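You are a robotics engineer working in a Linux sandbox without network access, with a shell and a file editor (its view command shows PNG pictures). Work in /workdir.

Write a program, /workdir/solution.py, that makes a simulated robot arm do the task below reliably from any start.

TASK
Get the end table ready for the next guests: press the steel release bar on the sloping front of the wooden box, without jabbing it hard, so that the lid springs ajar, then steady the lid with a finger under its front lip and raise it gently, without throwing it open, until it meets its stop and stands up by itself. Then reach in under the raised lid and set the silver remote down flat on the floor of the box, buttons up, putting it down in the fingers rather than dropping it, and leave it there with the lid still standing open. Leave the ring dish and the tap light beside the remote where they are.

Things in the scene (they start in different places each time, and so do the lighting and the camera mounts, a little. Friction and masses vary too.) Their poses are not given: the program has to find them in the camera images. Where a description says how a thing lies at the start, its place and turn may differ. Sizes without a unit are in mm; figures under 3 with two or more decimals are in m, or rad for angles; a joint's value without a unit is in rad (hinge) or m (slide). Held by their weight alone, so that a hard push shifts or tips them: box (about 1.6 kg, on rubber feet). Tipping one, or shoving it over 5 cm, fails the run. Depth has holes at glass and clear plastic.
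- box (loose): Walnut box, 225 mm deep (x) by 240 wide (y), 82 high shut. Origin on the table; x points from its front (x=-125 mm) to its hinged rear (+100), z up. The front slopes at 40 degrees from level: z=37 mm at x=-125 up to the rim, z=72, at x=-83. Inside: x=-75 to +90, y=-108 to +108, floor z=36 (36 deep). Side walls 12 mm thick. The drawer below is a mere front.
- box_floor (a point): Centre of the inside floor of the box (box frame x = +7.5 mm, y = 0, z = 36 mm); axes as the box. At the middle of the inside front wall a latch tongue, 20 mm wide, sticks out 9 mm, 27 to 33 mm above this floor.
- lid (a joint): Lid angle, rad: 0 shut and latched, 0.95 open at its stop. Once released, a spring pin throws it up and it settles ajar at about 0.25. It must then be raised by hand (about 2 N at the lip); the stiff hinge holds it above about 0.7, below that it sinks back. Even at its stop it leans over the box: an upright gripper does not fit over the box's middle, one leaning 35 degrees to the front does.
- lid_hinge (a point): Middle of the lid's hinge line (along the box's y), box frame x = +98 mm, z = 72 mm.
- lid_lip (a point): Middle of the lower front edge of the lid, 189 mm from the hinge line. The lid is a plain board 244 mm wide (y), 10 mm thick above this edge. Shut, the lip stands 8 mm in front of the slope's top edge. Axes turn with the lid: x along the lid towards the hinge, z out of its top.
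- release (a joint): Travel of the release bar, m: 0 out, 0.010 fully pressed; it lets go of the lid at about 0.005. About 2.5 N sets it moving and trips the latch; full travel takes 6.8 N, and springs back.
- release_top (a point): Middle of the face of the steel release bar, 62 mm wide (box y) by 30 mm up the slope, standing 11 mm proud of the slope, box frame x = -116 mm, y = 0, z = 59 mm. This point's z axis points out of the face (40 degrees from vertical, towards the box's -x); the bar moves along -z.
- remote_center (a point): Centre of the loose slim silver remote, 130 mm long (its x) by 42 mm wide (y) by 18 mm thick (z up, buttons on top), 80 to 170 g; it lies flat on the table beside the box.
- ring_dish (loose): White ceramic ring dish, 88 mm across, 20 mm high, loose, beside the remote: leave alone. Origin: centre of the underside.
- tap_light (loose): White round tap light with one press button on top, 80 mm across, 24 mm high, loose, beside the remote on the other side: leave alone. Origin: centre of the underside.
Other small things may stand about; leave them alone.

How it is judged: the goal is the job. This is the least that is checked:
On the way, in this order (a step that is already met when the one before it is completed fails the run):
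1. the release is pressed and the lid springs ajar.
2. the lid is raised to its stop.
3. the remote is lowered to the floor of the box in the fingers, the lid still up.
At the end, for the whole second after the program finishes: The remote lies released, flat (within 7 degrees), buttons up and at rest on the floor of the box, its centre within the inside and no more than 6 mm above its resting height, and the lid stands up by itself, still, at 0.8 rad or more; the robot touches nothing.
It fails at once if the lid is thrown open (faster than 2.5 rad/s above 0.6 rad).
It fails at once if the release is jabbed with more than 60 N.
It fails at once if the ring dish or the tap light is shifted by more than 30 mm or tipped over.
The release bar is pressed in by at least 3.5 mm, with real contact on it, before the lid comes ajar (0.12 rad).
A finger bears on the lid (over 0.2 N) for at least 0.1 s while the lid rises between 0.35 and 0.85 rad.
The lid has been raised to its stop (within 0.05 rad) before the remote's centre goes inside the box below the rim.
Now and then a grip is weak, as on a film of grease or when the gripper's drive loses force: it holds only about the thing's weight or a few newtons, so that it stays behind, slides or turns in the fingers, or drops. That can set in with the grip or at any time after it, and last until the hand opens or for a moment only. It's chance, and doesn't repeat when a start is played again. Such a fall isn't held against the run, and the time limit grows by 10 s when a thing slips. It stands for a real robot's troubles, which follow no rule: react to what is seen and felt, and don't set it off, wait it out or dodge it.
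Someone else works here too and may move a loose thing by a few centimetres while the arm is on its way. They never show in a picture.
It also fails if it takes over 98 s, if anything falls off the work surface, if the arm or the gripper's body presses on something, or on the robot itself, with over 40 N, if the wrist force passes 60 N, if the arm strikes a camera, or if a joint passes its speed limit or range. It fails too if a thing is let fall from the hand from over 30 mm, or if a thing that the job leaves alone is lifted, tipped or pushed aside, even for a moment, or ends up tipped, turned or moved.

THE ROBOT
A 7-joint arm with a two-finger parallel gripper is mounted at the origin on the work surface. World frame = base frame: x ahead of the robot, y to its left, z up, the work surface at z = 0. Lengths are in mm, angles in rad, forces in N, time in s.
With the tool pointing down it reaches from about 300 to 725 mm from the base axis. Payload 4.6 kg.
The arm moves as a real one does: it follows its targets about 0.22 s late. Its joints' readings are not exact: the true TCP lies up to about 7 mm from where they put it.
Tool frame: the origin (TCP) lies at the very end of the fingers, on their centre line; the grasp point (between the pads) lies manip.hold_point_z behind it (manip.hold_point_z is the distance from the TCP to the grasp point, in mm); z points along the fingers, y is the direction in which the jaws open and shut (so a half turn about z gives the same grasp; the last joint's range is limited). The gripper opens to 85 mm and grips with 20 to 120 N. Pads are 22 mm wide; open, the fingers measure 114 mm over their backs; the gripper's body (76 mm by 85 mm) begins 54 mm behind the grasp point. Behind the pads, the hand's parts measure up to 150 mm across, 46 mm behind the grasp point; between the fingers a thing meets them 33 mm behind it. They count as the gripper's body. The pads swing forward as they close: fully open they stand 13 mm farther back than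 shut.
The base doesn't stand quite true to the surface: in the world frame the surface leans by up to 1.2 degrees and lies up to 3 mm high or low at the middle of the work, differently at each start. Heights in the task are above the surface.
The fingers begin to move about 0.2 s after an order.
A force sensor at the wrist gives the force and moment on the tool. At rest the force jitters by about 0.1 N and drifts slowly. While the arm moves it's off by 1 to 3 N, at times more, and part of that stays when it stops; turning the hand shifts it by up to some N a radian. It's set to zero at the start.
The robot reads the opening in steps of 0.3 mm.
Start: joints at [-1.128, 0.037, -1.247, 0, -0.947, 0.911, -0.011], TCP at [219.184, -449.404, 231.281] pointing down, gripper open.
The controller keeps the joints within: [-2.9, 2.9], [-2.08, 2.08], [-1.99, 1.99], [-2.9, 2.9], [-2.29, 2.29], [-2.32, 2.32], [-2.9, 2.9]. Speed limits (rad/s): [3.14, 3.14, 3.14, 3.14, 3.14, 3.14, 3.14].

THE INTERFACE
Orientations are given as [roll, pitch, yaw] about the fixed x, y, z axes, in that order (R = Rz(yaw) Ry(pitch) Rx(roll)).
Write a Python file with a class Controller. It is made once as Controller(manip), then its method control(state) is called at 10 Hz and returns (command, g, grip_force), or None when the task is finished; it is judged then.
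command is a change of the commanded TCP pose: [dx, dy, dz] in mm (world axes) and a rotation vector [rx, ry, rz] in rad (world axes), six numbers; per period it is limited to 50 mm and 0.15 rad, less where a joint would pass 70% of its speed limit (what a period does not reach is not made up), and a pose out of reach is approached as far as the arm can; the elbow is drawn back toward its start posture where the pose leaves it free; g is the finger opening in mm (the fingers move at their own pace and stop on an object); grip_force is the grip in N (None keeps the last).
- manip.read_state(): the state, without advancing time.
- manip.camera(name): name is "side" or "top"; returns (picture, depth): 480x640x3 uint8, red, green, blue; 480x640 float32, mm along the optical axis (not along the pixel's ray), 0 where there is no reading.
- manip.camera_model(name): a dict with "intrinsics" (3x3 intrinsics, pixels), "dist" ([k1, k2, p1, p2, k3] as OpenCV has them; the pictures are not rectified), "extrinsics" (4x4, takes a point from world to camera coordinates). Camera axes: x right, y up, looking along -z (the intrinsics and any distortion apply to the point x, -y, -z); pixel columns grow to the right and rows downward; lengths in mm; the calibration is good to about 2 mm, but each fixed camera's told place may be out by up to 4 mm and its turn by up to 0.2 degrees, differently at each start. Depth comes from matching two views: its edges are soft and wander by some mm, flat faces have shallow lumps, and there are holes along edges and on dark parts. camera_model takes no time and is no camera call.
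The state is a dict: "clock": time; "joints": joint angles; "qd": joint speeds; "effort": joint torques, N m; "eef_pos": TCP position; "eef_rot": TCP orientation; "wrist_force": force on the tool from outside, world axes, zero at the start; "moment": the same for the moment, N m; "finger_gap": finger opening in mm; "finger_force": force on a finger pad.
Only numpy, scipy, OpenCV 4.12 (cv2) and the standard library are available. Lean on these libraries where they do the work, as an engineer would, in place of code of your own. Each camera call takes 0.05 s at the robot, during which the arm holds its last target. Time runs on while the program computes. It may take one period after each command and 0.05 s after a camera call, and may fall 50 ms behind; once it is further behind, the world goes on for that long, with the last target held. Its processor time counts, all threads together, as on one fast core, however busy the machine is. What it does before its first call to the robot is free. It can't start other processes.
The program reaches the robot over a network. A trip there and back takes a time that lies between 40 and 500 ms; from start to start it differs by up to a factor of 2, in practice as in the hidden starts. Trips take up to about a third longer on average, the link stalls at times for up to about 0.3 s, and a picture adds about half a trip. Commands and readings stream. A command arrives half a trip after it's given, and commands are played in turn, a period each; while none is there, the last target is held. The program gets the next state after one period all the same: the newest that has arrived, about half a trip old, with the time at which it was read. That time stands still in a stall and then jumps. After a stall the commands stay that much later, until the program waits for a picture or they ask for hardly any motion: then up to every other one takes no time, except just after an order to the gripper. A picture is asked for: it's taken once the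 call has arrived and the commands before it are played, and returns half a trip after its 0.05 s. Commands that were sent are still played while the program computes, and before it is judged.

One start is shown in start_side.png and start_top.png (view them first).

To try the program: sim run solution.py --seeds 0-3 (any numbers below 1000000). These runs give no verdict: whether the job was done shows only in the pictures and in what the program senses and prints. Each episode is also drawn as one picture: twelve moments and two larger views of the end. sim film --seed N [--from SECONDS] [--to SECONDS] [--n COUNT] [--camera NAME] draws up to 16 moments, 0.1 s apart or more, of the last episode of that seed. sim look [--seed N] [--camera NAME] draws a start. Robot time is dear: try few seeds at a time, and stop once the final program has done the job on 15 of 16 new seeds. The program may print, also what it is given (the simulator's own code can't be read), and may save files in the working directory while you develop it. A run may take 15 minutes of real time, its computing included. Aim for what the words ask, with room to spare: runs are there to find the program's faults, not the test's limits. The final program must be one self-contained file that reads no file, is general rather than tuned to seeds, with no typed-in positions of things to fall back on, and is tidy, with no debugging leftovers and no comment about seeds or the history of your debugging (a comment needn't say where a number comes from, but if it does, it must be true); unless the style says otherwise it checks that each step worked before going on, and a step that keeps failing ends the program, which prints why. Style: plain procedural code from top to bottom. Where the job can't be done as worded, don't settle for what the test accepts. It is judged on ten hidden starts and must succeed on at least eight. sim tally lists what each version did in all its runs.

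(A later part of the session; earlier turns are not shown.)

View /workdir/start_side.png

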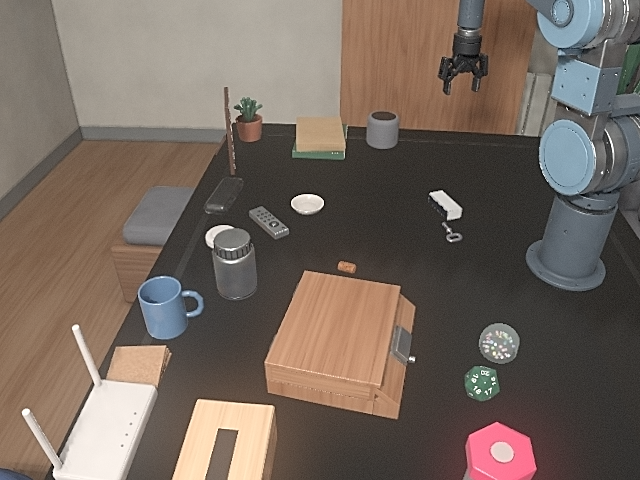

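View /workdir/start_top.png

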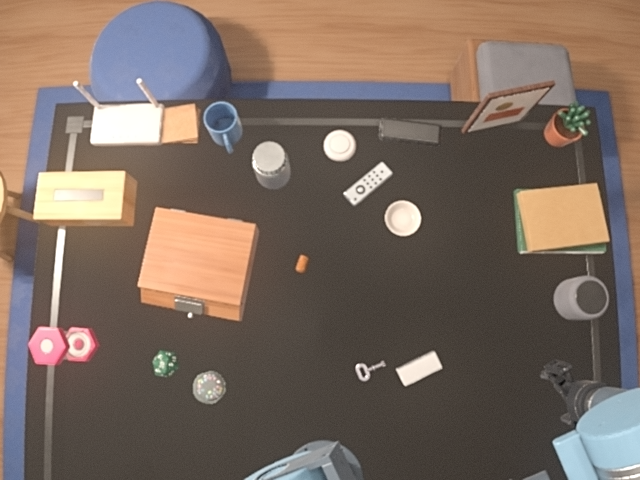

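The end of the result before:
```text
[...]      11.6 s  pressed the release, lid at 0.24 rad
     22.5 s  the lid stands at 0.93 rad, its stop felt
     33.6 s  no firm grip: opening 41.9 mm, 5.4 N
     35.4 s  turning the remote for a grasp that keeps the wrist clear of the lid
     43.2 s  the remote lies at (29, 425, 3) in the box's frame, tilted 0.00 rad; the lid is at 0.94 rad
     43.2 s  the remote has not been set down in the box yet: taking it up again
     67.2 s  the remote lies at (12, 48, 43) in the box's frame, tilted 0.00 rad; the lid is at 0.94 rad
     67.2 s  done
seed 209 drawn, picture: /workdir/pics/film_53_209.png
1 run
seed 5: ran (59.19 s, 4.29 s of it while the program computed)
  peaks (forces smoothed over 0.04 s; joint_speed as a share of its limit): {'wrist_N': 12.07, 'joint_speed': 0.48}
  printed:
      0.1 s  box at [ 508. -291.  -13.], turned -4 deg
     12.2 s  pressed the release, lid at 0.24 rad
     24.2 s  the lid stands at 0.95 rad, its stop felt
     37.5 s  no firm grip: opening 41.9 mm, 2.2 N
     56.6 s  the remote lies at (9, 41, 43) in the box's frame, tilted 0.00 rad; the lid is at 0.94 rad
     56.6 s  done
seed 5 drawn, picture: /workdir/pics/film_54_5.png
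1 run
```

```bash
cd /workdir; sim film --seed 209 --from 27 --to 62 --n 16 --camera side
```

View /workdir/pics/film_54_5.png

View /workdir/pics/film_53_209.png

```text
picture: /workdir/pics/part_3_209.png
```

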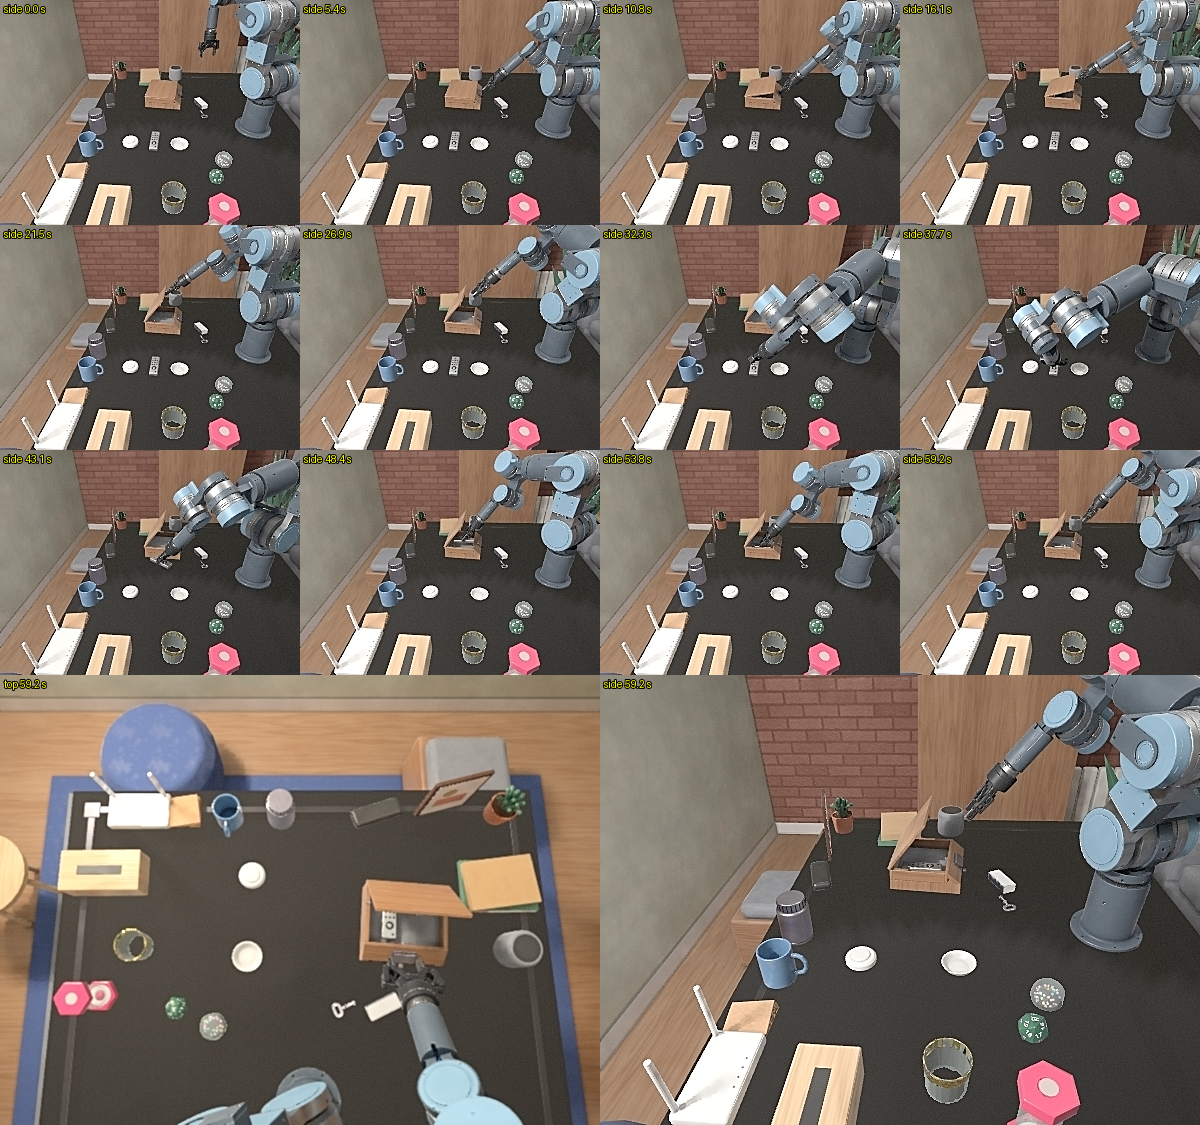

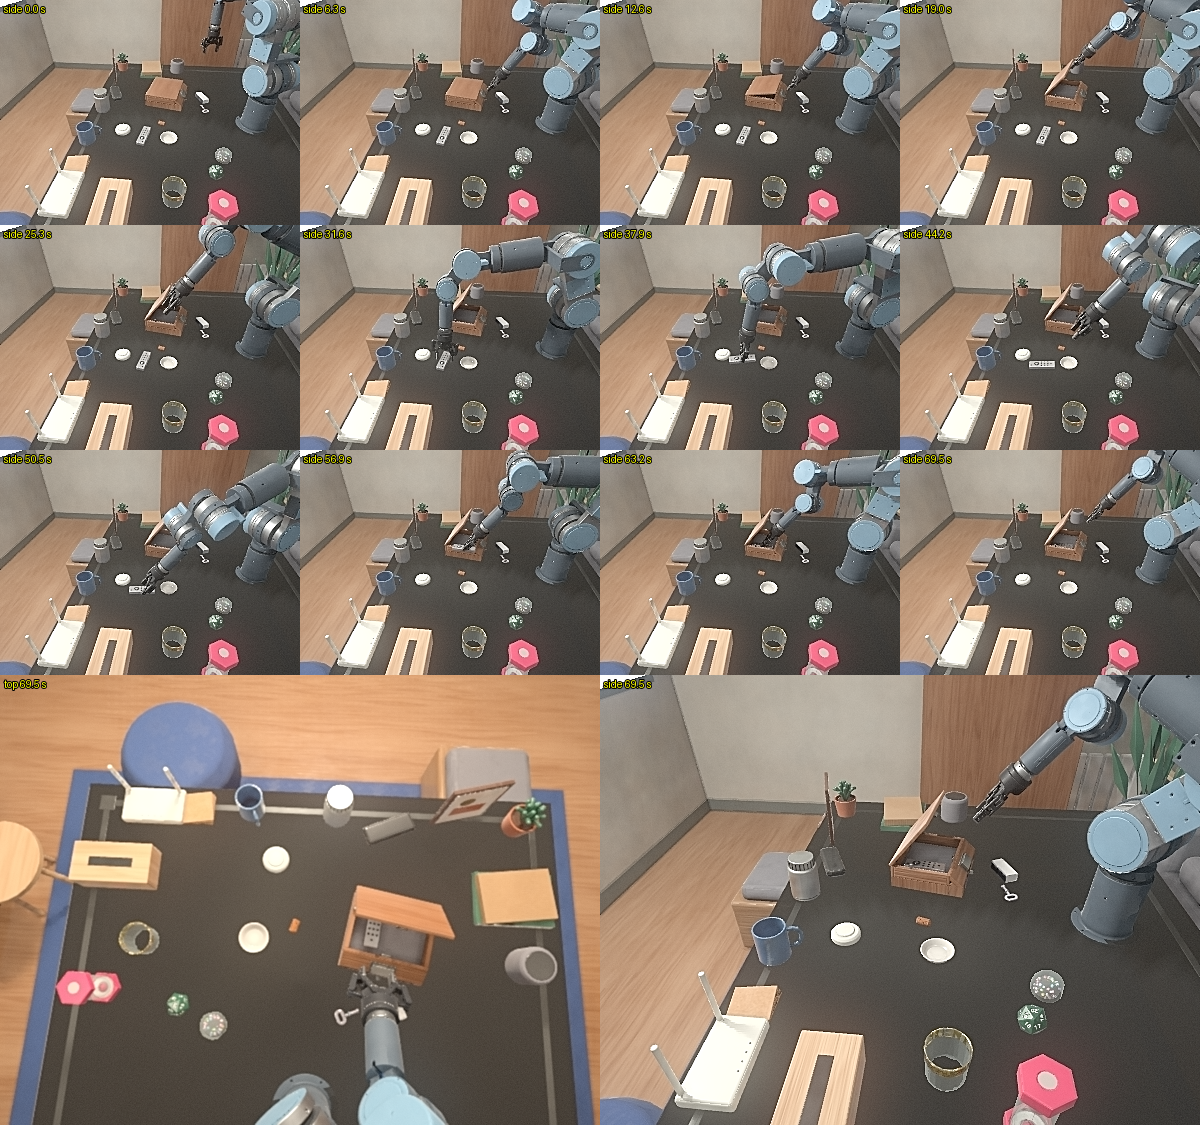

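```bash
cd /workdir; sed -n '18,50p;125,330p' solution.py
```

```bash
cd /workdir; sed -n '/^def hand_room/,$p' solution.py
```

```text
ATTEMPTS = 3

# The arm: joint axes, the link after each joint, joint ranges.
AXES = np.array([[0, 0, 1], [0, 1, 0], [0, -1, 0], [0, 0, 1], [0, -1, 0], [0, 1, 0], [0, 0, 1.0]])
LINKS = np.array([[0, 0, 295.3], [0, 0, 277.4], [0, 12.9, 395.8], [0, -7.2, 0],
                  [0, 0, 139.3], [0, 0, 367.8], [0, 0, 0]])
USABLE_RANGE = np.array([2.8, 2.0, 1.97, 2.8, 2.2, 2.25, 2.8])
JOINT_SPEED = 1.5
PAD_HALF_WIDTH = 11.0
HOUSING_REACH = 130.0   # the motor of the sixth joint sticks out along its axis
HOUSING_RADIUS = 48.0

# The box, in its own frame.
SLOPE = np.radians(40)
HINGE = (98, 0, 72)
RELEASE = (-116, 0, 59)
LID_LENGTH = 189.0
LID_STOP = 0.95
LID_LOW = 0.87          # lower than this, the lid is raised again
BESIDE_HEIGHTS = (104, 135, 165, 200)   # close to the base, the hand can lean only higher up
FLOOR = 36.0
FLOOR_X = 7.5
OFF_CENTRE = 42.0       # clears the latch tongue and the hook under the middle of the lid

# The remote and how it is held.
REMOTE_HALF = np.array([65, 21, 9.0])
CARRY_LEAN = np.radians(37)
GRIP_FORCE = 25.0

WOOD_SATURATION = 80


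class Failed(Exception):
    """Palm, finger links and pads in the tool frame."""
    reach = gap / 2 - 5.5
    swing = np.arccos(reach / 57.5) - np.arccos(37 / 57.5)
    tip = np.sqrt(57.5 ** 2 - reach ** 2) - 57.2
    knuckle = (30.6 + 31.7 * np.cos(swing - 0.12), -108 + 31.7 * np.sin(swing - 0.12))
    elbow = (gap / 2 + 22, tip - 52)
    links = [((30.6, -108), knuckle, 9, 5), (knuckle, elbow, 9, 5),
             (elbow, (gap / 2 + 8, tip - 38), 9, 5), ((13, -102), (gap / 2 + 7.5, tip - 45), 14, 5),
             ((gap / 2 + 4, tip - 38), (gap / 2 + 4, tip), PAD_HALF_WIDTH, 4)]
    blocks = [(frame(z=-108), (15, 37, 17))]
    for (y0, z0), (y1, z1), half_width, half_thickness in links:
        link = frame(0, (y0 + y1) / 2, (z0 + z1) / 2, roll=np.arctan2(z1 - z0, y1 - y0))
        half = (half_width, np.hypot(y1 - y0, z1 - z0) / 2, half_thickness)
        blocks += [(link, half), (frame(yaw=np.pi) @ link, half)]
    return blocks


def hand_distance(points, blocks, eye):
    """Distance to the hand's blocks, its round body and the wrist tube, all in the tool frame."""
    radius, z = norm(points[:, :2], axis=1), points[:, 2]
    best = block_distance(points, blocks, eye)
    for r0, r1, z0, z1 in ((37, 37, -170, -123), (30, 37, -170, -170), (30, 30, -300, -170)):
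        best = np.minimum(best, np.hypot(radius - np.clip(radius, r0, r1), z - np.clip(z, z0, z1)))
    return best


def kinematics(joints):
    """Tool pose, Jacobian (m, rad), and points along the wrist's motor housing."""
    turn, tip, origins, axes = np.eye(3), np.zeros(3), [], []
    for axis, link, step in zip(AXES, LINKS, Rotation.from_rotvec(AXES * joints[:, None]).as_matrix()):
        origins.append(tip)
        axes.append(turn @ axis)
        turn = turn @ step
        tip = tip + turn @ link
    pose = np.eye(4)
    pose[:3, :3], pose[:3, 3] = turn * [-1, -1, 1], tip
    origins, axes = np.array(origins), np.array(axes)
    housing = origins[5] - np.linspace(0, HOUSING_REACH, 6)[:, None] * axes[5]
    return pose, np.vstack([np.cross(axes, tip - origins).T / 1000, axes.T]), housing


def solve_joints(joints, target, posture):
    """Nearby joints for a tool pose, drawn towards a posture; None if out of reach."""
    for pull in (0.15, 0, 0, 0, 0, 0):
        pose, jacobian, _ = kinematics(joints)
        error = difference(target, pose) / [1000, 1000, 1000, 1, 1, 1]
        if not pull and norm(error) < 1e-3:
            return joints
        drift, free = pull * (posture - joints), np.ones(7, bool)
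        for _ in range(2):
            change = drift + np.linalg.lstsq(jacobian * free, error - jacobian @ drift, rcond=1e-3)[0]
            allowed = np.clip(joints + change, -USABLE_RANGE, USABLE_RANGE) - joints
            free &= np.abs(joints + change) <= USABLE_RANGE
            drift = np.where(free, drift, allowed)
        joints = joints + allowed
    return None


# ------------------------------------------------------------------ motion

def tool_pose(rig, state=None):
    """Where the tool really is, or was in an earlier state."""
    state = state or rig.state
    return frame(*(state["eef_pos"] + rig.arm_offset), *state["eef_rot"])


def commanded(rig):
    return frame(*rig.arm_offset) @ rig.target


def send(rig, pose):
    """One period towards a pose."""
    target = frame(*-rig.arm_offset) @ pose
    change, rig.target = difference(target, rig.target), target
    yield change, rig.gap, GRIP_FORCE


def wait(rig, seconds):
    """Hold still until the readings' own clock has run on by `seconds`."""
    end = rig.state["clock"] + seconds
    while rig.state["clock"] < end:
        yield from send(rig, commanded(rig))


def between(poses, stations, at):
    """Interpolate poses given at increasing stations."""
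    poses, result = np.array(poses), np.tile(np.eye(4), (len(at), 1, 1))
    at = np.clip(at, stations[0], stations[-1])
    result[:, :3, :3] = Slerp(stations, Rotation.from_matrix(poses[:, :3, :3]))(at).as_matrix()
    result[:, :3, 3] = np.transpose([np.interp(at, stations, poses[:, i, 3]) for i in range(3)])
    return result


def plan(rig, waypoints, speed=250.0):
    """Closely spaced poses through the waypoints, with their times; None if out of reach."""
    poses, times, joints = [commanded(rig)], [0.0], [rig.state["joints"]]
    for waypoint in waypoints:
        way = difference(waypoint, poses[-1])
        count = int(max(norm(way[:3]) / 25, norm(way[3:]) / 0.1)) + 1
        duration = max(norm(way[:3]) / speed, norm(way[3:]) / 0.9, 1e-3) / count
        for pose in between([poses[-1], waypoint], [0, count], np.arange(1, count + 1)):
            solution = solve_joints(joints[-1], frame(*-rig.arm_offset) @ pose, rig.posture)
            if solution is None:
                return None
            times.append(times[-1] + max(duration, np.abs(solution - joints[-1]).max() / JOINT_SPEED))
            poses.append(pose)
            joints.append(solution)
    return SimpleNamespace(poses=poses, times=times, joints=joints)


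def settle(rig):
    """Wait for the arm to catch up; False if it comes to rest somewhere else."""
    deadline = rig.state["clock"] + 1.6
    while rig.state["clock"] < deadline:
        error = difference(commanded(rig), tool_pose(rig))
        if norm(error[:3]) < 1.0 and norm(error[3:]) < 0.006:
            return True
        yield from send(rig, commanded(rig))
    return False


def move(rig, waypoints, speed=250.0, stop_if=None):
    """Go through the waypoints and come to rest; False if `stop_if` cut the move short."""
    for _ in range(2):
        path = plan(rig, waypoints, speed)
        if path is None:
            raise Failed("a pose on the way is out of the arm's reach")
        steps = int(path.times[-1] / PERIOD) + 1
        pace = np.convolve(np.ones(steps), np.ones(4))
        for pose in between(path.poses, path.times, path.times[-1] * np.cumsum(pace) / pace.sum()):
            if stop_if and stop_if():
                yield from settle(rig)
                return False
            yield from send(rig, pose)
        if (yield from settle(rig)):
            return True
        # The controller drops what it cannot do in a period: go on from where the arm is.
        rig.target = frame(*rig.state["eef_pos"], *rig.state["eef_rot"])
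        waypoints, speed = waypoints[-1:], 60.0
    raise Failed("the arm does not reach its target")


def creep(rig, direction, distance, speed, force):
    """Feel ahead; on meeting `force` more than at the outset, stay there and return True."""
    start, rest, sent = commanded(rig), rig.state["wrist_force"], 0.0
    origin = tool_pose(rig)[:3, 3]
    deadline = rig.state["clock"] + 1.5 * distance / speed + 2
    while rig.state["clock"] < deadline:
        done = (tool_pose(rig)[:3, 3] - origin) @ direction
        if (rest - rig.state["wrist_force"]) @ direction > force:
            yield from send(rig, frame(*direction * done) @ start)
            return True
        if sent >= distance:
            deadline = min(deadline, rig.state["clock"] + 0.6)
        # The command never runs far ahead of the readings, whatever the link does.
        sent = max(sent, min(sent + speed * PERIOD, done + 0.55 * speed, distance))
        yield from send(rig, frame(*direction * sent) @ start)
    return False


def set_fingers(rig, gap):
    """Open or close the fingers and wait until they have stopped."""
    rig.gap = gap
    yield from wait(rig, 0.7)
    for _ in range(8):
        before = rig.state["finger_gap"]
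        yield from wait(rig, 0.15)
        if abs(rig.state["finger_gap"] - before) < 0.5:
            return


def feasible(rig, waypoints, margin=10.0):
    """Whether the arm can follow the waypoints with its wrist `margin` clear of the lid."""
    path = plan(rig, waypoints)
    if path is None:
        return False
    lid, half = box_blocks(rig.lid)[-1]
    housing = np.vstack([kinematics(joints)[2] for joints in path.joints[1:]]) + rig.arm_offset
    room = norm(np.maximum(np.abs(local(rig.box @ lid, housing)) - half, 0), axis=1).min()
    return room > HOUSING_RADIUS + margin


def first_feasible(rig, options, waypoints):
    """The first option for which the arm can follow `waypoints(option)`."""
    for option in options:
        if feasible(rig, waypoints(option)):
            return option
    raise Failed("the arm has no clear way to its next pose")


# ------------------------------------------------------------------ vision

def camera_rays(model):
    """The camera's place, and for each pixel the ray per mm of depth, in world axes."""
    pixels = np.stack(np.meshgrid(np.arange(640.0), np.arange(480.0)), -1).reshape(-1, 1, 2)
    x, y = cv2.undistortPoints(pixels, np.array(model["intrinsics"]), np.array(model["dist"])).reshape(-1, 2).T
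    pose = inv(model["extrinsics"])
    return pose[:3, 3], (np.c_[x, -y, -np.ones_like(x)] @ pose[:3, :3].T).reshape(480, 640, 3)


def look(rig, names=("top", "side")):
    """Take pictures with the arm at rest."""
    views = {}
    for name in names:
        picture, depth = rig.manip.camera(name)
        eye, rays = rig.cameras[name]
```

```text
def hand_room(things, grasp, gap):
    """The least clearance between the things and the hand on its last stretch to a grasp."""
    spheres = np.array([(side * (gap / 2 + 3), -16, 11) for side in (-1, 1)]
                       + [(side * (gap / 2 + 12), -52, 15) for side in (-1, 1)]
                       + [(y, -100, 20) for y in (-48, 0, 48)]
                       + [(0, z, 40) for z in range(-135, -301, -30)] + [(0, -368, 80)])
    centres = [(grasp @ [0, y, z - back, 1])[:3] for y, z, _ in spheres for back in (0, 20, 40)]
    return (things.query(centres)[0] - np.repeat(spheres[:, 2], 3)).min()


def things_around(rig, views, remote):
    top = views["top"]
    points = top.points[things_mask(rig, top, remote[:3, 3], 380)]
    return points[(np.abs(local(remote, points)) > REMOTE_HALF + (10, 7, 20)).any(1)]


def bearing(remote):
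    """How far to the left of straight away from the base the remote's x points."""
    return heading(frame(yaw=-np.arctan2(remote[1, 3], remote[0, 3])) @ remote)


def viewing_pose(rig, remote, grasp):
    """Where the hand waits just short of the remote, with both in the top camera's sight."""
    # Pointing to the right, the hand would roll the wrist's housing in front of the camera.
    as_it_lies = in_box(rig, remote) or (grasp is GRASP and bearing(remote) > -0.1)
    return remote @ frame(yaw=0 if as_it_lies else -0.1 - bearing(remote)) @ GRASP @ frame(z=-70)


def beside_box(rig, remote, height):
    """The hand's pose with the remote waiting beside the box, on the side it comes from."""
    return rig.box @ frame(-25, 205 * np.sign(local(rig.box, remote[:3, 3])[1]), height) @ GRASP


def choose_grasp(rig, views, remote, towards, grasps):
    """The remote's pose with its x the way the hand is to point, the grasp and the opening.

    The earlier of the `grasps`, and pointing along `towards`, are preferred.
    """
    things = cKDTree(things_around(rig, views, remote))
    ends = sorted((remote, remote @ frame(yaw=np.pi)), key=lambda pose: -pose[:2, 0] @ towards)
    for grasp in grasps:
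        for pose in ends:
            rooms = {gap: hand_room(things, pose @ grasp, gap) for gap in (70.0, 60.0, 52.0)}
            gap = max(rooms, key=lambda gap: min(rooms[gap], 5) + gap / 6)
            if rooms[gap] < 0 or abs(bearing(pose)) > 2.0:
                continue
            hover = viewing_pose(rig, pose, grasp)
            way = [frame(z=200) @ hover, hover, pose @ grasp @ frame(z=-60), pose @ grasp]
            onward = [[]]
            if grasp is GRASP and not in_box(rig, pose):
                onward = [[frame(z=44) @ pose @ grasp, beside_box(rig, pose, z)] for z in BESIDE_HEIGHTS]
            if feasible(rig, way, 20) and any(feasible(rig, way + rest, 20) for rest in onward):
                return pose, grasp, gap
    raise Failed("the hand has no room to reach the remote")


def holding(rig):
    return abs(rig.state["finger_gap"] - 2 * REMOTE_HALF[1]) < 4


def pick_remote(rig, views, remote):
    """Close the fingers on the remote; returns its pose, the grasp and the views it was last seen in."""
    grasps = [GRASP] if in_box(rig, remote) else [GRASP, UPRIGHT_GRASP]
    remote, grasp, rig.gap = choose_grasp(rig, views, remote, remote[:2, 3], grasps)
    for _ in range(ATTEMPTS + 1):
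        here, hover = commanded(rig), viewing_pose(rig, remote, grasp)
        waypoints, way = [hover], difference(hover, here)
        if norm(way[:3]) > 70 or norm(way[3:]) > 0.7:
            above = hover @ frame(z=-60)
            over_lid = max(rig.box[2, 3] + 265, here[2, 3])
            waypoints = [frame(z=over_lid - here[2, 3]) @ here, frame(z=over_lid - above[2, 3]) @ above, above, hover]
        yield from move(rig, waypoints, 300)
        if in_box(rig, remote):         # between the hand and the lid there is no second look at it
            track_hand(rig, look(rig))
            break
        views = look(rig, ("top",))
        track_hand(rig, views)
        seen, grasp, gap = choose_grasp(rig, views, find_remote(rig, views, remote[:3, 3]), remote[:2, 0],
                                        grasps if grasp is GRASP else [grasp])
        moved, remote, rig.gap = difference(seen, remote), seen, min(gap, rig.gap)
        if norm(moved[:3]) < 10 and norm(moved[3:]) < 0.15:
            break
        report(rig, f"the remote has moved by {norm(moved[:3]):.0f} mm")
    else:
        raise Failed("the remote keeps moving")
    gap = rig.gap
    yield from move(rig, [remote @ grasp @ frame(z=-60), remote @ frame(z=4) @ grasp], 60)
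    yield from wait(rig, 0.15)
    if (yield from creep(rig, -remote[:3, 2], 4, 4, 4.0)):
        report(rig, "the fingers touched down early")
        yield from move(rig, [frame(z=8) @ commanded(rig)], 30)
    for _ in range(2):
        yield from set_fingers(rig, 0.0)
        if holding(rig) and rig.state["finger_force"] > GRIP_FORCE / 2:
            break
        report(rig, f"no firm grip: opening {rig.state['finger_gap']:.1f} mm, {rig.state['finger_force']:.1f} N")
        yield from set_fingers(rig, gap)
    return remote, grasp, views


def set_down(rig, rest, height, force):
    """From about `height` above its resting pose, lower the remote until it is borne, and let go."""
    yield from wait(rig, 0.2)
    borne = yield from creep(rig, -rest[:3, 2], height + 8, 3.0, force)
    if not holding(rig):
        return False
    yield from set_fingers(rig, 60.0)
    return borne


def slip_in_hand(rig, views):
    """None if the remote sits in the fingers as gripped, else how much lower it now hangs."""
    expected, spread = tool_pose(rig) @ inv(GRASP), [10, 2, 10, 0, 0.3, 0]
    seen, agree = fit_remote(rig, views, expected, spread)
    along, _, up, _, turn, _ = difference(inv(expected) @ seen, np.eye(4))
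    # The soft edges of the depth pictures make it seem a little high and nose down.
    if agree > 150 and abs(along) < 10 and abs(up - 2) < 9 and abs(turn - 0.06) < 0.15:
        return None
    fits = [fit_remote(rig, views, expected @ frame(pitch=pitch), spread) for pitch in (-0.5, 0.5, -1.1, 1.1)]
    seen = inv(expected) @ max(fits + [(seen, agree)], key=lambda result: result[1])[0]
    return max(np.abs(seen[2, :3]) @ REMOTE_HALF - seen[2, 3] - REMOTE_HALF[2], 0)


def carry_height(rig, views, start, end):
    """How far to lift the remote so that it clears the things between two poses."""
    top, flat = views["top"], np.array([1, 1, 0])
    points = top.points[things_mask(rig, top, start[:3, 3], 500)]
    places = local(rig.box, points)
    points = points[(np.abs(places[:, 1]) > 145) & (places[:, 2] < 130)]
    below = segment_distance(points * flat, start[:3, 3] * flat, end[:3, 3] * flat) < 75
    return np.percentile(np.r_[points[below, 2], start[2, 3]], 99) + 35 - start[2, 3]


def carry(rig, waypoints, speed):
    """Move with the remote; False, and at rest, if it is lost or something is in the way."""
    free = rig.state["wrist_force"]
    return (yield from move(rig, waypoints, speed,
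                            lambda: not holding(rig) or norm(rig.state["wrist_force"] - free) > 18))


def put_back(rig, sag):
    """Lay the remote, which hangs `sag` low, where it was taken from the table."""
    if ((yield from carry(rig, [frame(z=sag) @ rig.lifted], 200))
            and (yield from carry(rig, [rig.spot @ frame(z=sag + 8) @ GRASP], 50))):
        yield from set_down(rig, rig.spot, sag + 8, 7.0)
    elif holding(rig):
        raise Failed("the way back to the table is blocked")


def turn_remote(rig, things, remote):
    """Lay the remote, held upright, down again so that the leaning hand can take it clear of the lid."""
    def room(pose):
        return (np.abs(local(pose, things)[:, :2]) - REMOTE_HALF[:2]).max(1).min()

    places = [remote @ frame(shift) for shift in (0, -35, 35)]
    places = [place @ frame(yaw=angle - bearing(place)) for angle in (-0.2, -0.5, -0.8) for place in places]
    rest = max(places, key=lambda pose: min(room(pose), 18))
    if room(rest) < 6:
        raise Failed("there is no room to turn the remote")
    report(rig, "turning the remote for a grasp that keeps the wrist clear of the lid")
    way = [remote @ frame(z=42), rest @ frame(z=42), rest @ frame(z=6)]
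    if (yield from carry(rig, [pose @ UPRIGHT_GRASP for pose in way], 70)):
        yield from set_down(rig, rest, 6, 3.5)
    elif holding(rig):
        raise Failed("the remote met something while it was being turned")


def place_remote(rig, views, remote):
    """Take the gripped remote in from the side and set it down; False if it was lost or put back."""
    side = np.sign(local(rig.box, remote[:3, 3])[1])

    def held_at(x, y, z, pitch=0.0):
        return rig.box @ frame(x, side * y, z, pitch=pitch) @ GRASP

    def way_in():
        return [held_at(-28, 140, 108), held_at(-20, OFF_CENTRE, 100)]

    def waiting_pose(via):
        height = first_feasible(rig, BESIDE_HEIGHTS, lambda z: [*via, beside_box(rig, remote, z), *way_in()])
        return beside_box(rig, remote, height)

    outside = not in_box(rig, remote)
    if outside:
        rig.spot = remote
        rig.lifted = frame(z=carry_height(rig, views, remote, beside_box(rig, remote, 0))) @ commanded(rig)
        yield from carry(rig, [rig.lifted], 80)
        if holding(rig):
            yield from carry(rig, [waiting_pose([])], 200)
    else:
        yield from carry(rig, [frame(z=22) @ commanded(rig)], 50)

    for _ in range(2):
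        if outside and holding(rig):
            views = look(rig)
            track_box(rig, views)
            track_hand(rig, views)
            sag = slip_in_hand(rig, views)
            yield from wait(rig, 0.05)
            if holding(rig) and (sag is not None or rig.lid < LID_LOW):
                trouble = "the lid has sunk" if sag is None else "the remote has slipped in the fingers"
                report(rig, f"{trouble}: putting the remote back")
                yield from put_back(rig, sag or 0)
                return False
        if not holding(rig):
            return False
        rest = rig.box @ frame(FLOOR_X, side * OFF_CENTRE, FLOOR + REMOTE_HALF[2])
        way_down = [held_at(0, OFF_CENTRE, 85, 0.06), held_at(FLOOR_X, OFF_CENTRE, 69, 0.06),
                    rest @ frame(z=10) @ GRASP]
        if (yield from carry(rig, (way_in() if outside else []) + way_down, 80)):
            return (yield from set_down(rig, rest, 10, 3.5))
        if not holding(rig):
            return False
        report(rig, "the remote met something on the way in: backing out")
        way_out = way_in()[::-1] if abs(local(rig.box, tool_pose(rig)[:3, 3])[1]) < 140 else []
        yield from move(rig, [*way_out, waiting_pose(way_out)], 80, lambda: not holding(rig))
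        outside = True
    raise Failed("the way into the box is blocked")


def stand_back(rig):
    """Draw the hand back along its fingers, out of the cameras' way, and look."""
    here = commanded(rig)

    def way_back(distance):
        leant = frame(*here[:3, 3], yaw=heading(here)) @ leaning(0, 0, 0, CARRY_LEAN)
        return [here @ frame(z=-40), leant @ frame(z=-distance)]

    yield from move(rig, way_back(first_feasible(rig, (235, 190, 150, 110, 70), way_back)), 150)
    views = look(rig)
    track_box(rig, views)
    return views


def job(rig):
    """Release the lid, raise it, and lay the remote in the box, checking each step in the pictures."""
    rig.target = frame(*rig.state["eef_pos"], *rig.state["eef_rot"])
    rig.posture = rig.state["joints"]
    views = look(rig)
    find_box(rig, views)
    remote = find_remote(rig, views)
    yield from release_lid(rig)
    views = yield from raise_lid(rig)
    remote = find_remote(rig, views, remote[:3, 3])
    for _ in range(ATTEMPTS + 2):
        things, placed = things_around(rig, views, remote), False
        remote, grasp, views = yield from pick_remote(rig, views, remote)
        if holding(rig) and grasp is GRASP:
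            placed = yield from place_remote(rig, views, remote)
        elif holding(rig):
            yield from turn_remote(rig, np.vstack([things, things_around(rig, views, remote)]), remote)
        last_held = tool_pose(rig)[:3, 3]
        views = yield from stand_back(rig)
        remote = find_remote(rig, views, last_held)
        x, y, z = local(rig.box, remote[:3, 3])
        report(rig, f"the remote lies at ({x:.0f}, {y:.0f}, {z:.0f}) in the box's frame, "
                    f"tilted {tilt(rig, remote):.2f} rad; the lid is at {rig.lid:.2f} rad")
        if rig.lid < LID_LOW:
            yield from move(rig, [rig.box @ leaning(-90, 0, 260, CARRY_LEAN)])
            views = yield from raise_lid(rig)
        if placed and in_box(rig, remote) and tilt(rig, remote) < 0.12 and abs(z - FLOOR - REMOTE_HALF[2]) < 8:
            if not shows_buttons(views, remote):
                raise Failed("the remote is in the box, but no buttons show on it")
            report(rig, "done")
            return
        report(rig, "the remote has not been set down in the box yet: taking it up again")
    raise Failed("the remote could not be set down in the box")


class Controller:
    def __init__(self, manip):
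        cameras = {name: camera_rays(manip.camera_model(name)) for name in ("top", "side")}
        self.rig = SimpleNamespace(manip=manip, cameras=cameras, arm_offset=np.zeros(3))
        self.steps = job(self.rig)

    def control(self, state):
        self.rig.state = state
        try:
            return next(self.steps, None)
        except Failed as reason:
            report(self.rig, f"giving up: {reason}")
            return None
```

```bash
cd /workdir; python3 - <<'E'
s=open('solution.py').read()
l="BESIDE_HEIGHTS = (104, 135, 165, 200)   # close to the base, the hand can lean only higher up\n"
s=s.replace(l,"").replace("GRIP_FORCE = 25.0\n","GRIP_FORCE = 25.0\n"+l).replace("with their times; None","with their times and joints; None")
open('solution.py','w').write(s)
E
sim run solution.py --seeds 300-307 | grep -v -e drawn -e printed -e "box at"
```

```text
seed 300: ran (51.92 s, 3.96 s of it while the program computed)
  peaks (forces smoothed over 0.04 s; joint_speed as a share of its limit): {'wrist_N': 15.46, 'joint_speed': 0.43}; upsets: ['box was moved 15 mm at 3.7 s']
     11.2 s  pressed the release, lid at 0.24 rad
     22.9 s  the lid stands at 0.94 rad, its stop felt
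     49.1 s  the remote lies at (16, 47, 45) in the box's frame, tilted 0.00 rad; the lid is at 0.94 rad
     49.1 s  done
seed 301: ran (53.94 s, 4.01 s of it while the program computed)
  peaks (forces smoothed over 0.04 s; joint_speed as a share of its limit): {'wrist_N': 10.44, 'joint_speed': 0.47}; upsets: ['box was moved 23 mm at 3.8 s']
     11.8 s  pressed the release, lid at 0.24 rad
     23.2 s  the lid stands at 0.95 rad, its stop felt
     51.3 s  the remote lies at (9, 39, 43) in the box's frame, tilted 0.00 rad; the lid is at 0.94 rad
     51.3 s  done
seed 302: ran (74.59 s, 5.22 s of it while the program computed)
  peaks (forces smoothed over 0.04 s; joint_speed as a share of its limit): {'wrist_N': 11.51, 'joint_speed': 0.45}; upsets: ['box was moved 35 mm at 3.8 s']
     11.8 s  pressed the release, lid at 0.25 rad
     23.9 s  the lid stands at 0.95 rad, its stop felt
     35.8 s  turning the remote for a grasp that keeps the wrist clear of the lid
     45.5 s  the remote lies at (99, 467, 5) in the box's frame, tilted 0.00 rad; the lid is at 0.95 rad
     45.5 s  the remote has not been set down in the box yet: taking it up again
     71.9 s  the remote lies at (18, 43, 44) in the box's frame, tilted 0.00 rad; the lid is at 0.95 rad
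     71.9 s  done
seed 303: ran (51.99 s, 3.73 s of it while the program computed)
  peaks (forces smoothed over 0.04 s; joint_speed as a share of its limit): {'wrist_N': 8.97, 'joint_speed': 0.46}
     12.1 s  pressed the release, lid at 0.24 rad
     23.9 s  the lid stands at 0.95 rad, its stop felt
     49.1 s  the remote lies at (7, 50, 43) in the box's frame, tilted 0.00 rad; the lid is at 0.96 rad
     49.1 s  done
seed 304: ran (53.33 s, 3.16 s of it while the program computed)
  peaks (forces smoothed over 0.04 s; joint_speed as a share of its limit): {'wrist_N': 11.37, 'joint_speed': 0.48}
     12.3 s  pressed the release, lid at 0.25 rad
     24.0 s  the lid stands at 0.94 rad, its stop felt
     50.8 s  the remote lies at (10, -49, 45) in the box's frame, tilted 0.00 rad; the lid is at 0.95 rad
     50.8 s  done
seed 305: ran (54.04 s, 3.27 s of it while the program computed)
  peaks (forces smoothed over 0.04 s; joint_speed as a share of its limit): {'wrist_N': 9.57, 'joint_speed': 0.46}; upsets: ['box was moved 32 mm at 2.9 s']
     11.5 s  pressed the release, lid at 0.25 rad
     24.1 s  the lid stands at 0.95 rad, its stop felt
     51.5 s  the remote lies at (8, 47, 43) in the box's frame, tilted 0.00 rad; the lid is at 0.95 rad
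     51.5 s  done
seed 306: ran (48.27 s, 2.81 s of it while the program computed)
  peaks (forces smoothed over 0.04 s; joint_speed as a share of its limit): {'wrist_N': 9.76, 'joint_speed': 0.41}; upsets: ['box was moved 31 mm at 2.8 s']
     11.2 s  pressed the release, lid at 0.24 rad
     22.8 s  the lid stands at 0.95 rad, its stop felt
     46.0 s  the remote lies at (14, 50, 44) in the box's frame, tilted 0.00 rad; the lid is at 0.94 rad
     46.0 s  done
seed 307: ran (54.46 s, 3.57 s of it while the program computed)
  peaks (forces smoothed over 0.04 s; joint_speed as a share of its limit): {'wrist_N': 7.04, 'joint_speed': 0.47}
     12.7 s  pressed the release, lid at 0.25 rad
     24.4 s  the lid stands at 0.95 rad, its stop felt
     52.1 s  the remote lies at (10, -45, 47) in the box's frame, tilted 0.00 rad; the lid is at 0.95 rad
     52.1 s  done
8 run
```

```bash
cd /workdir; sim run solution.py --seeds 308-315 | grep -v -e drawn -e printed -e "box at"; sim tally | tail -3; python3 - <<'E'
import cv2,glob,numpy as np
ims=[]
for s in range(300,316):
    f=sorted(glob.glob(f'pics/film_*_{s}.png'))[-1];im=cv2.imread(f)[675:]
    t=np.hstack([im[90:340,90:510],im[110:360,760:1060]]);cv2.putText(t,str(s),(4,20),0,.7,(0,255,255),2);ims.append(t)
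ims+=[ims[0]*0]*2
cv2.imwrite('pics/ends.png',np.vstack([np.hstack(ims[i:i+3]) for i in range(0,18,3)]))
E
```

View /workdir/pics/ends.png

```text
seed 308: ran (54.22 s, 3.48 s of it while the program computed)
  peaks (forces smoothed over 0.04 s; joint_speed as a share of its limit): {'wrist_N': 11.97, 'joint_speed': 0.47}; upsets: ['box was moved 21 mm at 3.3 s']
     12.3 s  pressed the release, lid at 0.24 rad
     24.3 s  the lid stands at 0.95 rad, its stop felt
     51.5 s  the remote lies at (11, 44, 43) in the box's frame, tilted 0.00 rad; the lid is at 0.95 rad
     51.5 s  done
seed 309: ran (54.03 s, 3.69 s of it while the program computed)
  peaks (forces smoothed over 0.04 s; joint_speed as a share of its limit): {'wrist_N': 10.54, 'joint_speed': 0.46}
     12.9 s  pressed the release, lid at 0.24 rad
     24.7 s  the lid stands at 0.95 rad, its stop felt
     51.3 s  the remote lies at (10, -46, 46) in the box's frame, tilted 0.00 rad; the lid is at 0.95 rad
     51.3 s  done
seed 310: ran (52.33 s, 2.83 s of it while the program computed)
  peaks (forces smoothed over 0.04 s; joint_speed as a share of its limit): {'wrist_N': 9.35, 'joint_speed': 0.48}
     11.8 s  pressed the release, lid at 0.24 rad
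     22.5 s  the lid stands at 0.94 rad, its stop felt
     32.9 s  no firm grip: opening 41.7 mm, 9.6 N
     50.0 s  the remote lies at (14, -45, 46) in the box's frame, tilted 0.00 rad; the lid is at 0.94 rad
     50.0 s  done
seed 311: ran (50.53 s, 2.69 s of it while the program computed)
  peaks (forces smoothed over 0.04 s; joint_speed as a share of its limit): {'wrist_N': 8.77, 'joint_speed': 0.5}
     12.1 s  pressed the release, lid at 0.24 rad
     23.2 s  the lid stands at 0.94 rad, its stop felt
     48.2 s  the remote lies at (15, -46, 46) in the box's frame, tilted 0.00 rad; the lid is at 0.94 rad
     48.2 s  done
seed 312: ran (68.83 s, 4.67 s of it while the program computed)
  peaks (forces smoothed over 0.04 s; joint_speed as a share of its limit): {'wrist_N': 12.76, 'joint_speed': 0.47}; upsets: ['box was moved 31 mm at 4.8 s']
     11.9 s  pressed the release, lid at 0.24 rad
     23.2 s  the lid stands at 0.94 rad, its stop felt
     38.2 s  the remote lies at (101, -441, 7) in the box's frame, tilted 0.00 rad; the lid is at 0.94 rad
     38.2 s  the remote has not been set down in the box yet: taking it up again
     49.3 s  no firm grip: opening 41.9 mm, 2.5 N
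     66.7 s  the remote lies at (9, -49, 45) in the box's frame, tilted 0.00 rad; the lid is at 0.94 rad
     66.7 s  done
seed 313: ran (50.94 s, 2.87 s of it while the program computed)
  peaks (forces smoothed over 0.04 s; joint_speed as a share of its limit): {'wrist_N': 6.36, 'joint_speed': 0.49}; upsets: ['box was moved 16 mm at 3.5 s']
     12.0 s  pressed the release, lid at 0.24 rad
     22.9 s  the lid stands at 0.93 rad, its stop felt
     48.4 s  the remote lies at (12, -48, 46) in the box's frame, tilted 0.00 rad; the lid is at 0.94 rad
     48.4 s  done
seed 314: ran (53.78 s, 3.61 s of it while the program computed)
  peaks (forces smoothed over 0.04 s; joint_speed as a share of its limit): {'wrist_N': 9.48, 'joint_speed': 0.48}; upsets: ['box was moved 18 mm at 4.0 s']
     12.5 s  pressed the release, lid at 0.24 rad
     23.9 s  the lid stands at 0.93 rad, its stop felt
     51.1 s  the remote lies at (13, 38, 44) in the box's frame, tilted 0.00 rad; the lid is at 0.94 rad
     51.1 s  done
seed 315: ran (53.79 s, 4.05 s of it while the program computed)
  peaks (forces smoothed over 0.04 s; joint_speed as a share of its limit): {'wrist_N': 10.14, 'joint_speed': 0.49}
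     12.4 s  pressed the release, lid at 0.24 rad
     23.9 s  the lid stands at 0.95 rad, its stop felt
     33.8 s  no firm grip: opening 41.7 mm, 9.1 N
     51.2 s  the remote lies at (11, -49, 44) in the box's frame, tilted 0.00 rad; the lid is at 0.95 rad
     51.2 s  done
8 run
version 13, solution.py: 16 runs, on seeds 200-215; peak wrist force 15 N, highest fall 25 mm, largest shift of a thing to be left alone 0 mm
version 14, solution.py: 2 runs, on seeds 5,209; peak wrist force 12 N, highest fall 0 mm, largest shift of a thing to be left alone 0 mm
version 15, solution.py as it stands: 16 runs, on seeds 300-315; peak wrist force 16 N, highest fall 8 mm, largest shift of a thing to be left alone 0 mm
```

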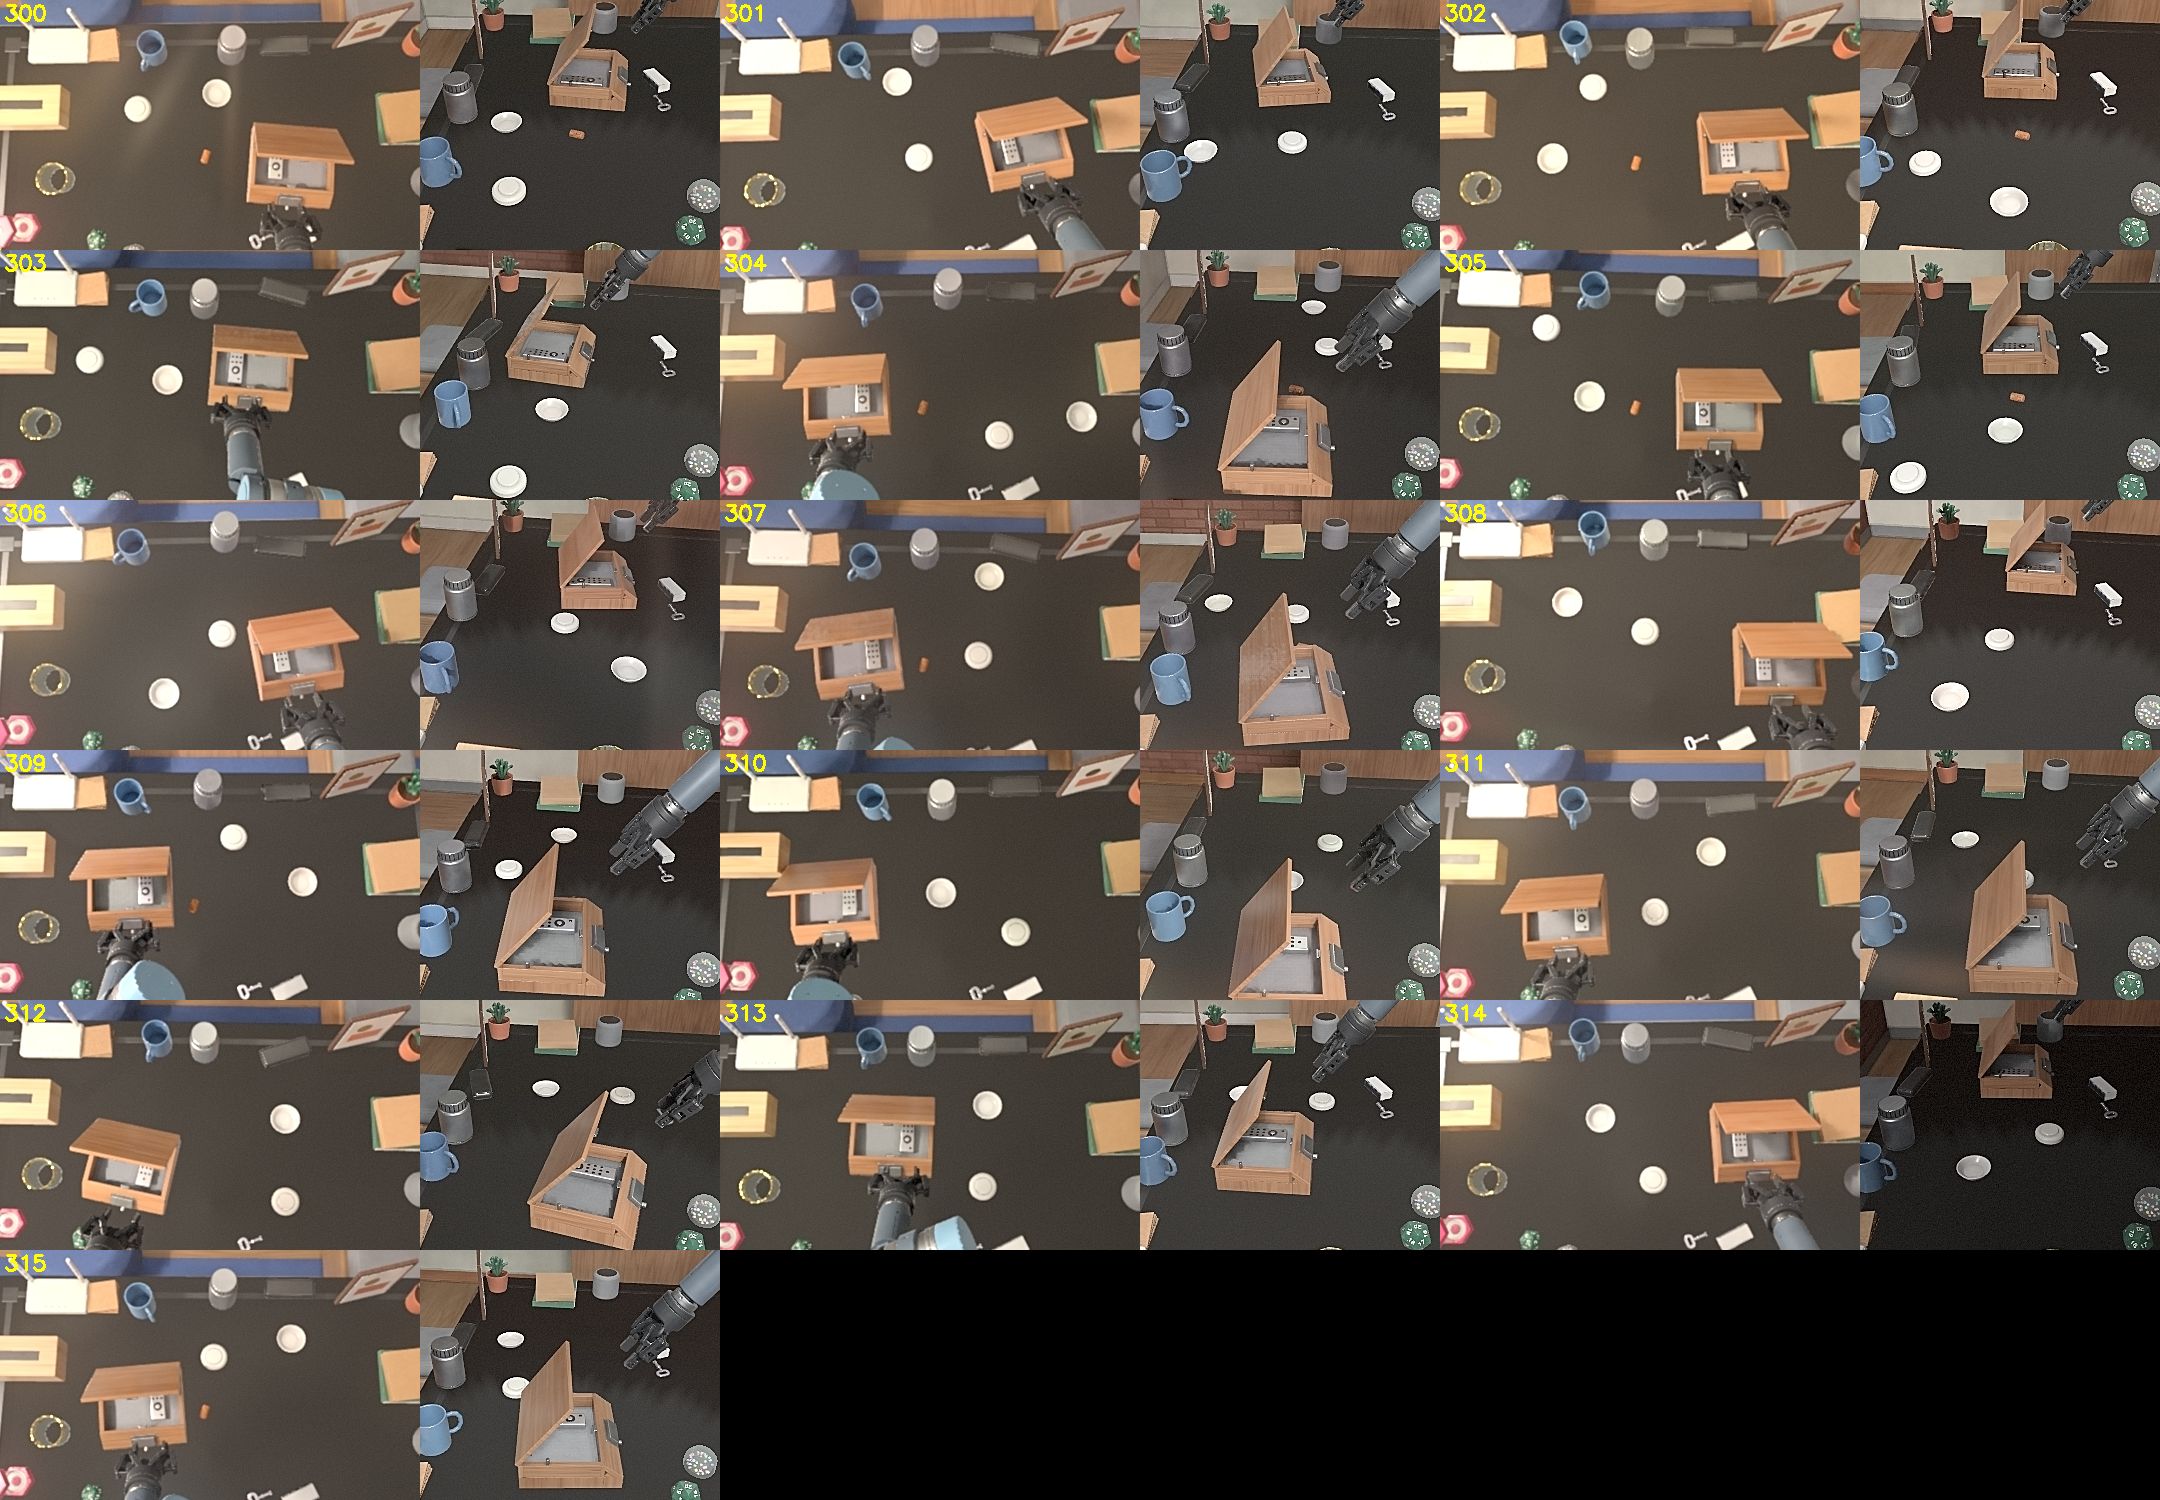

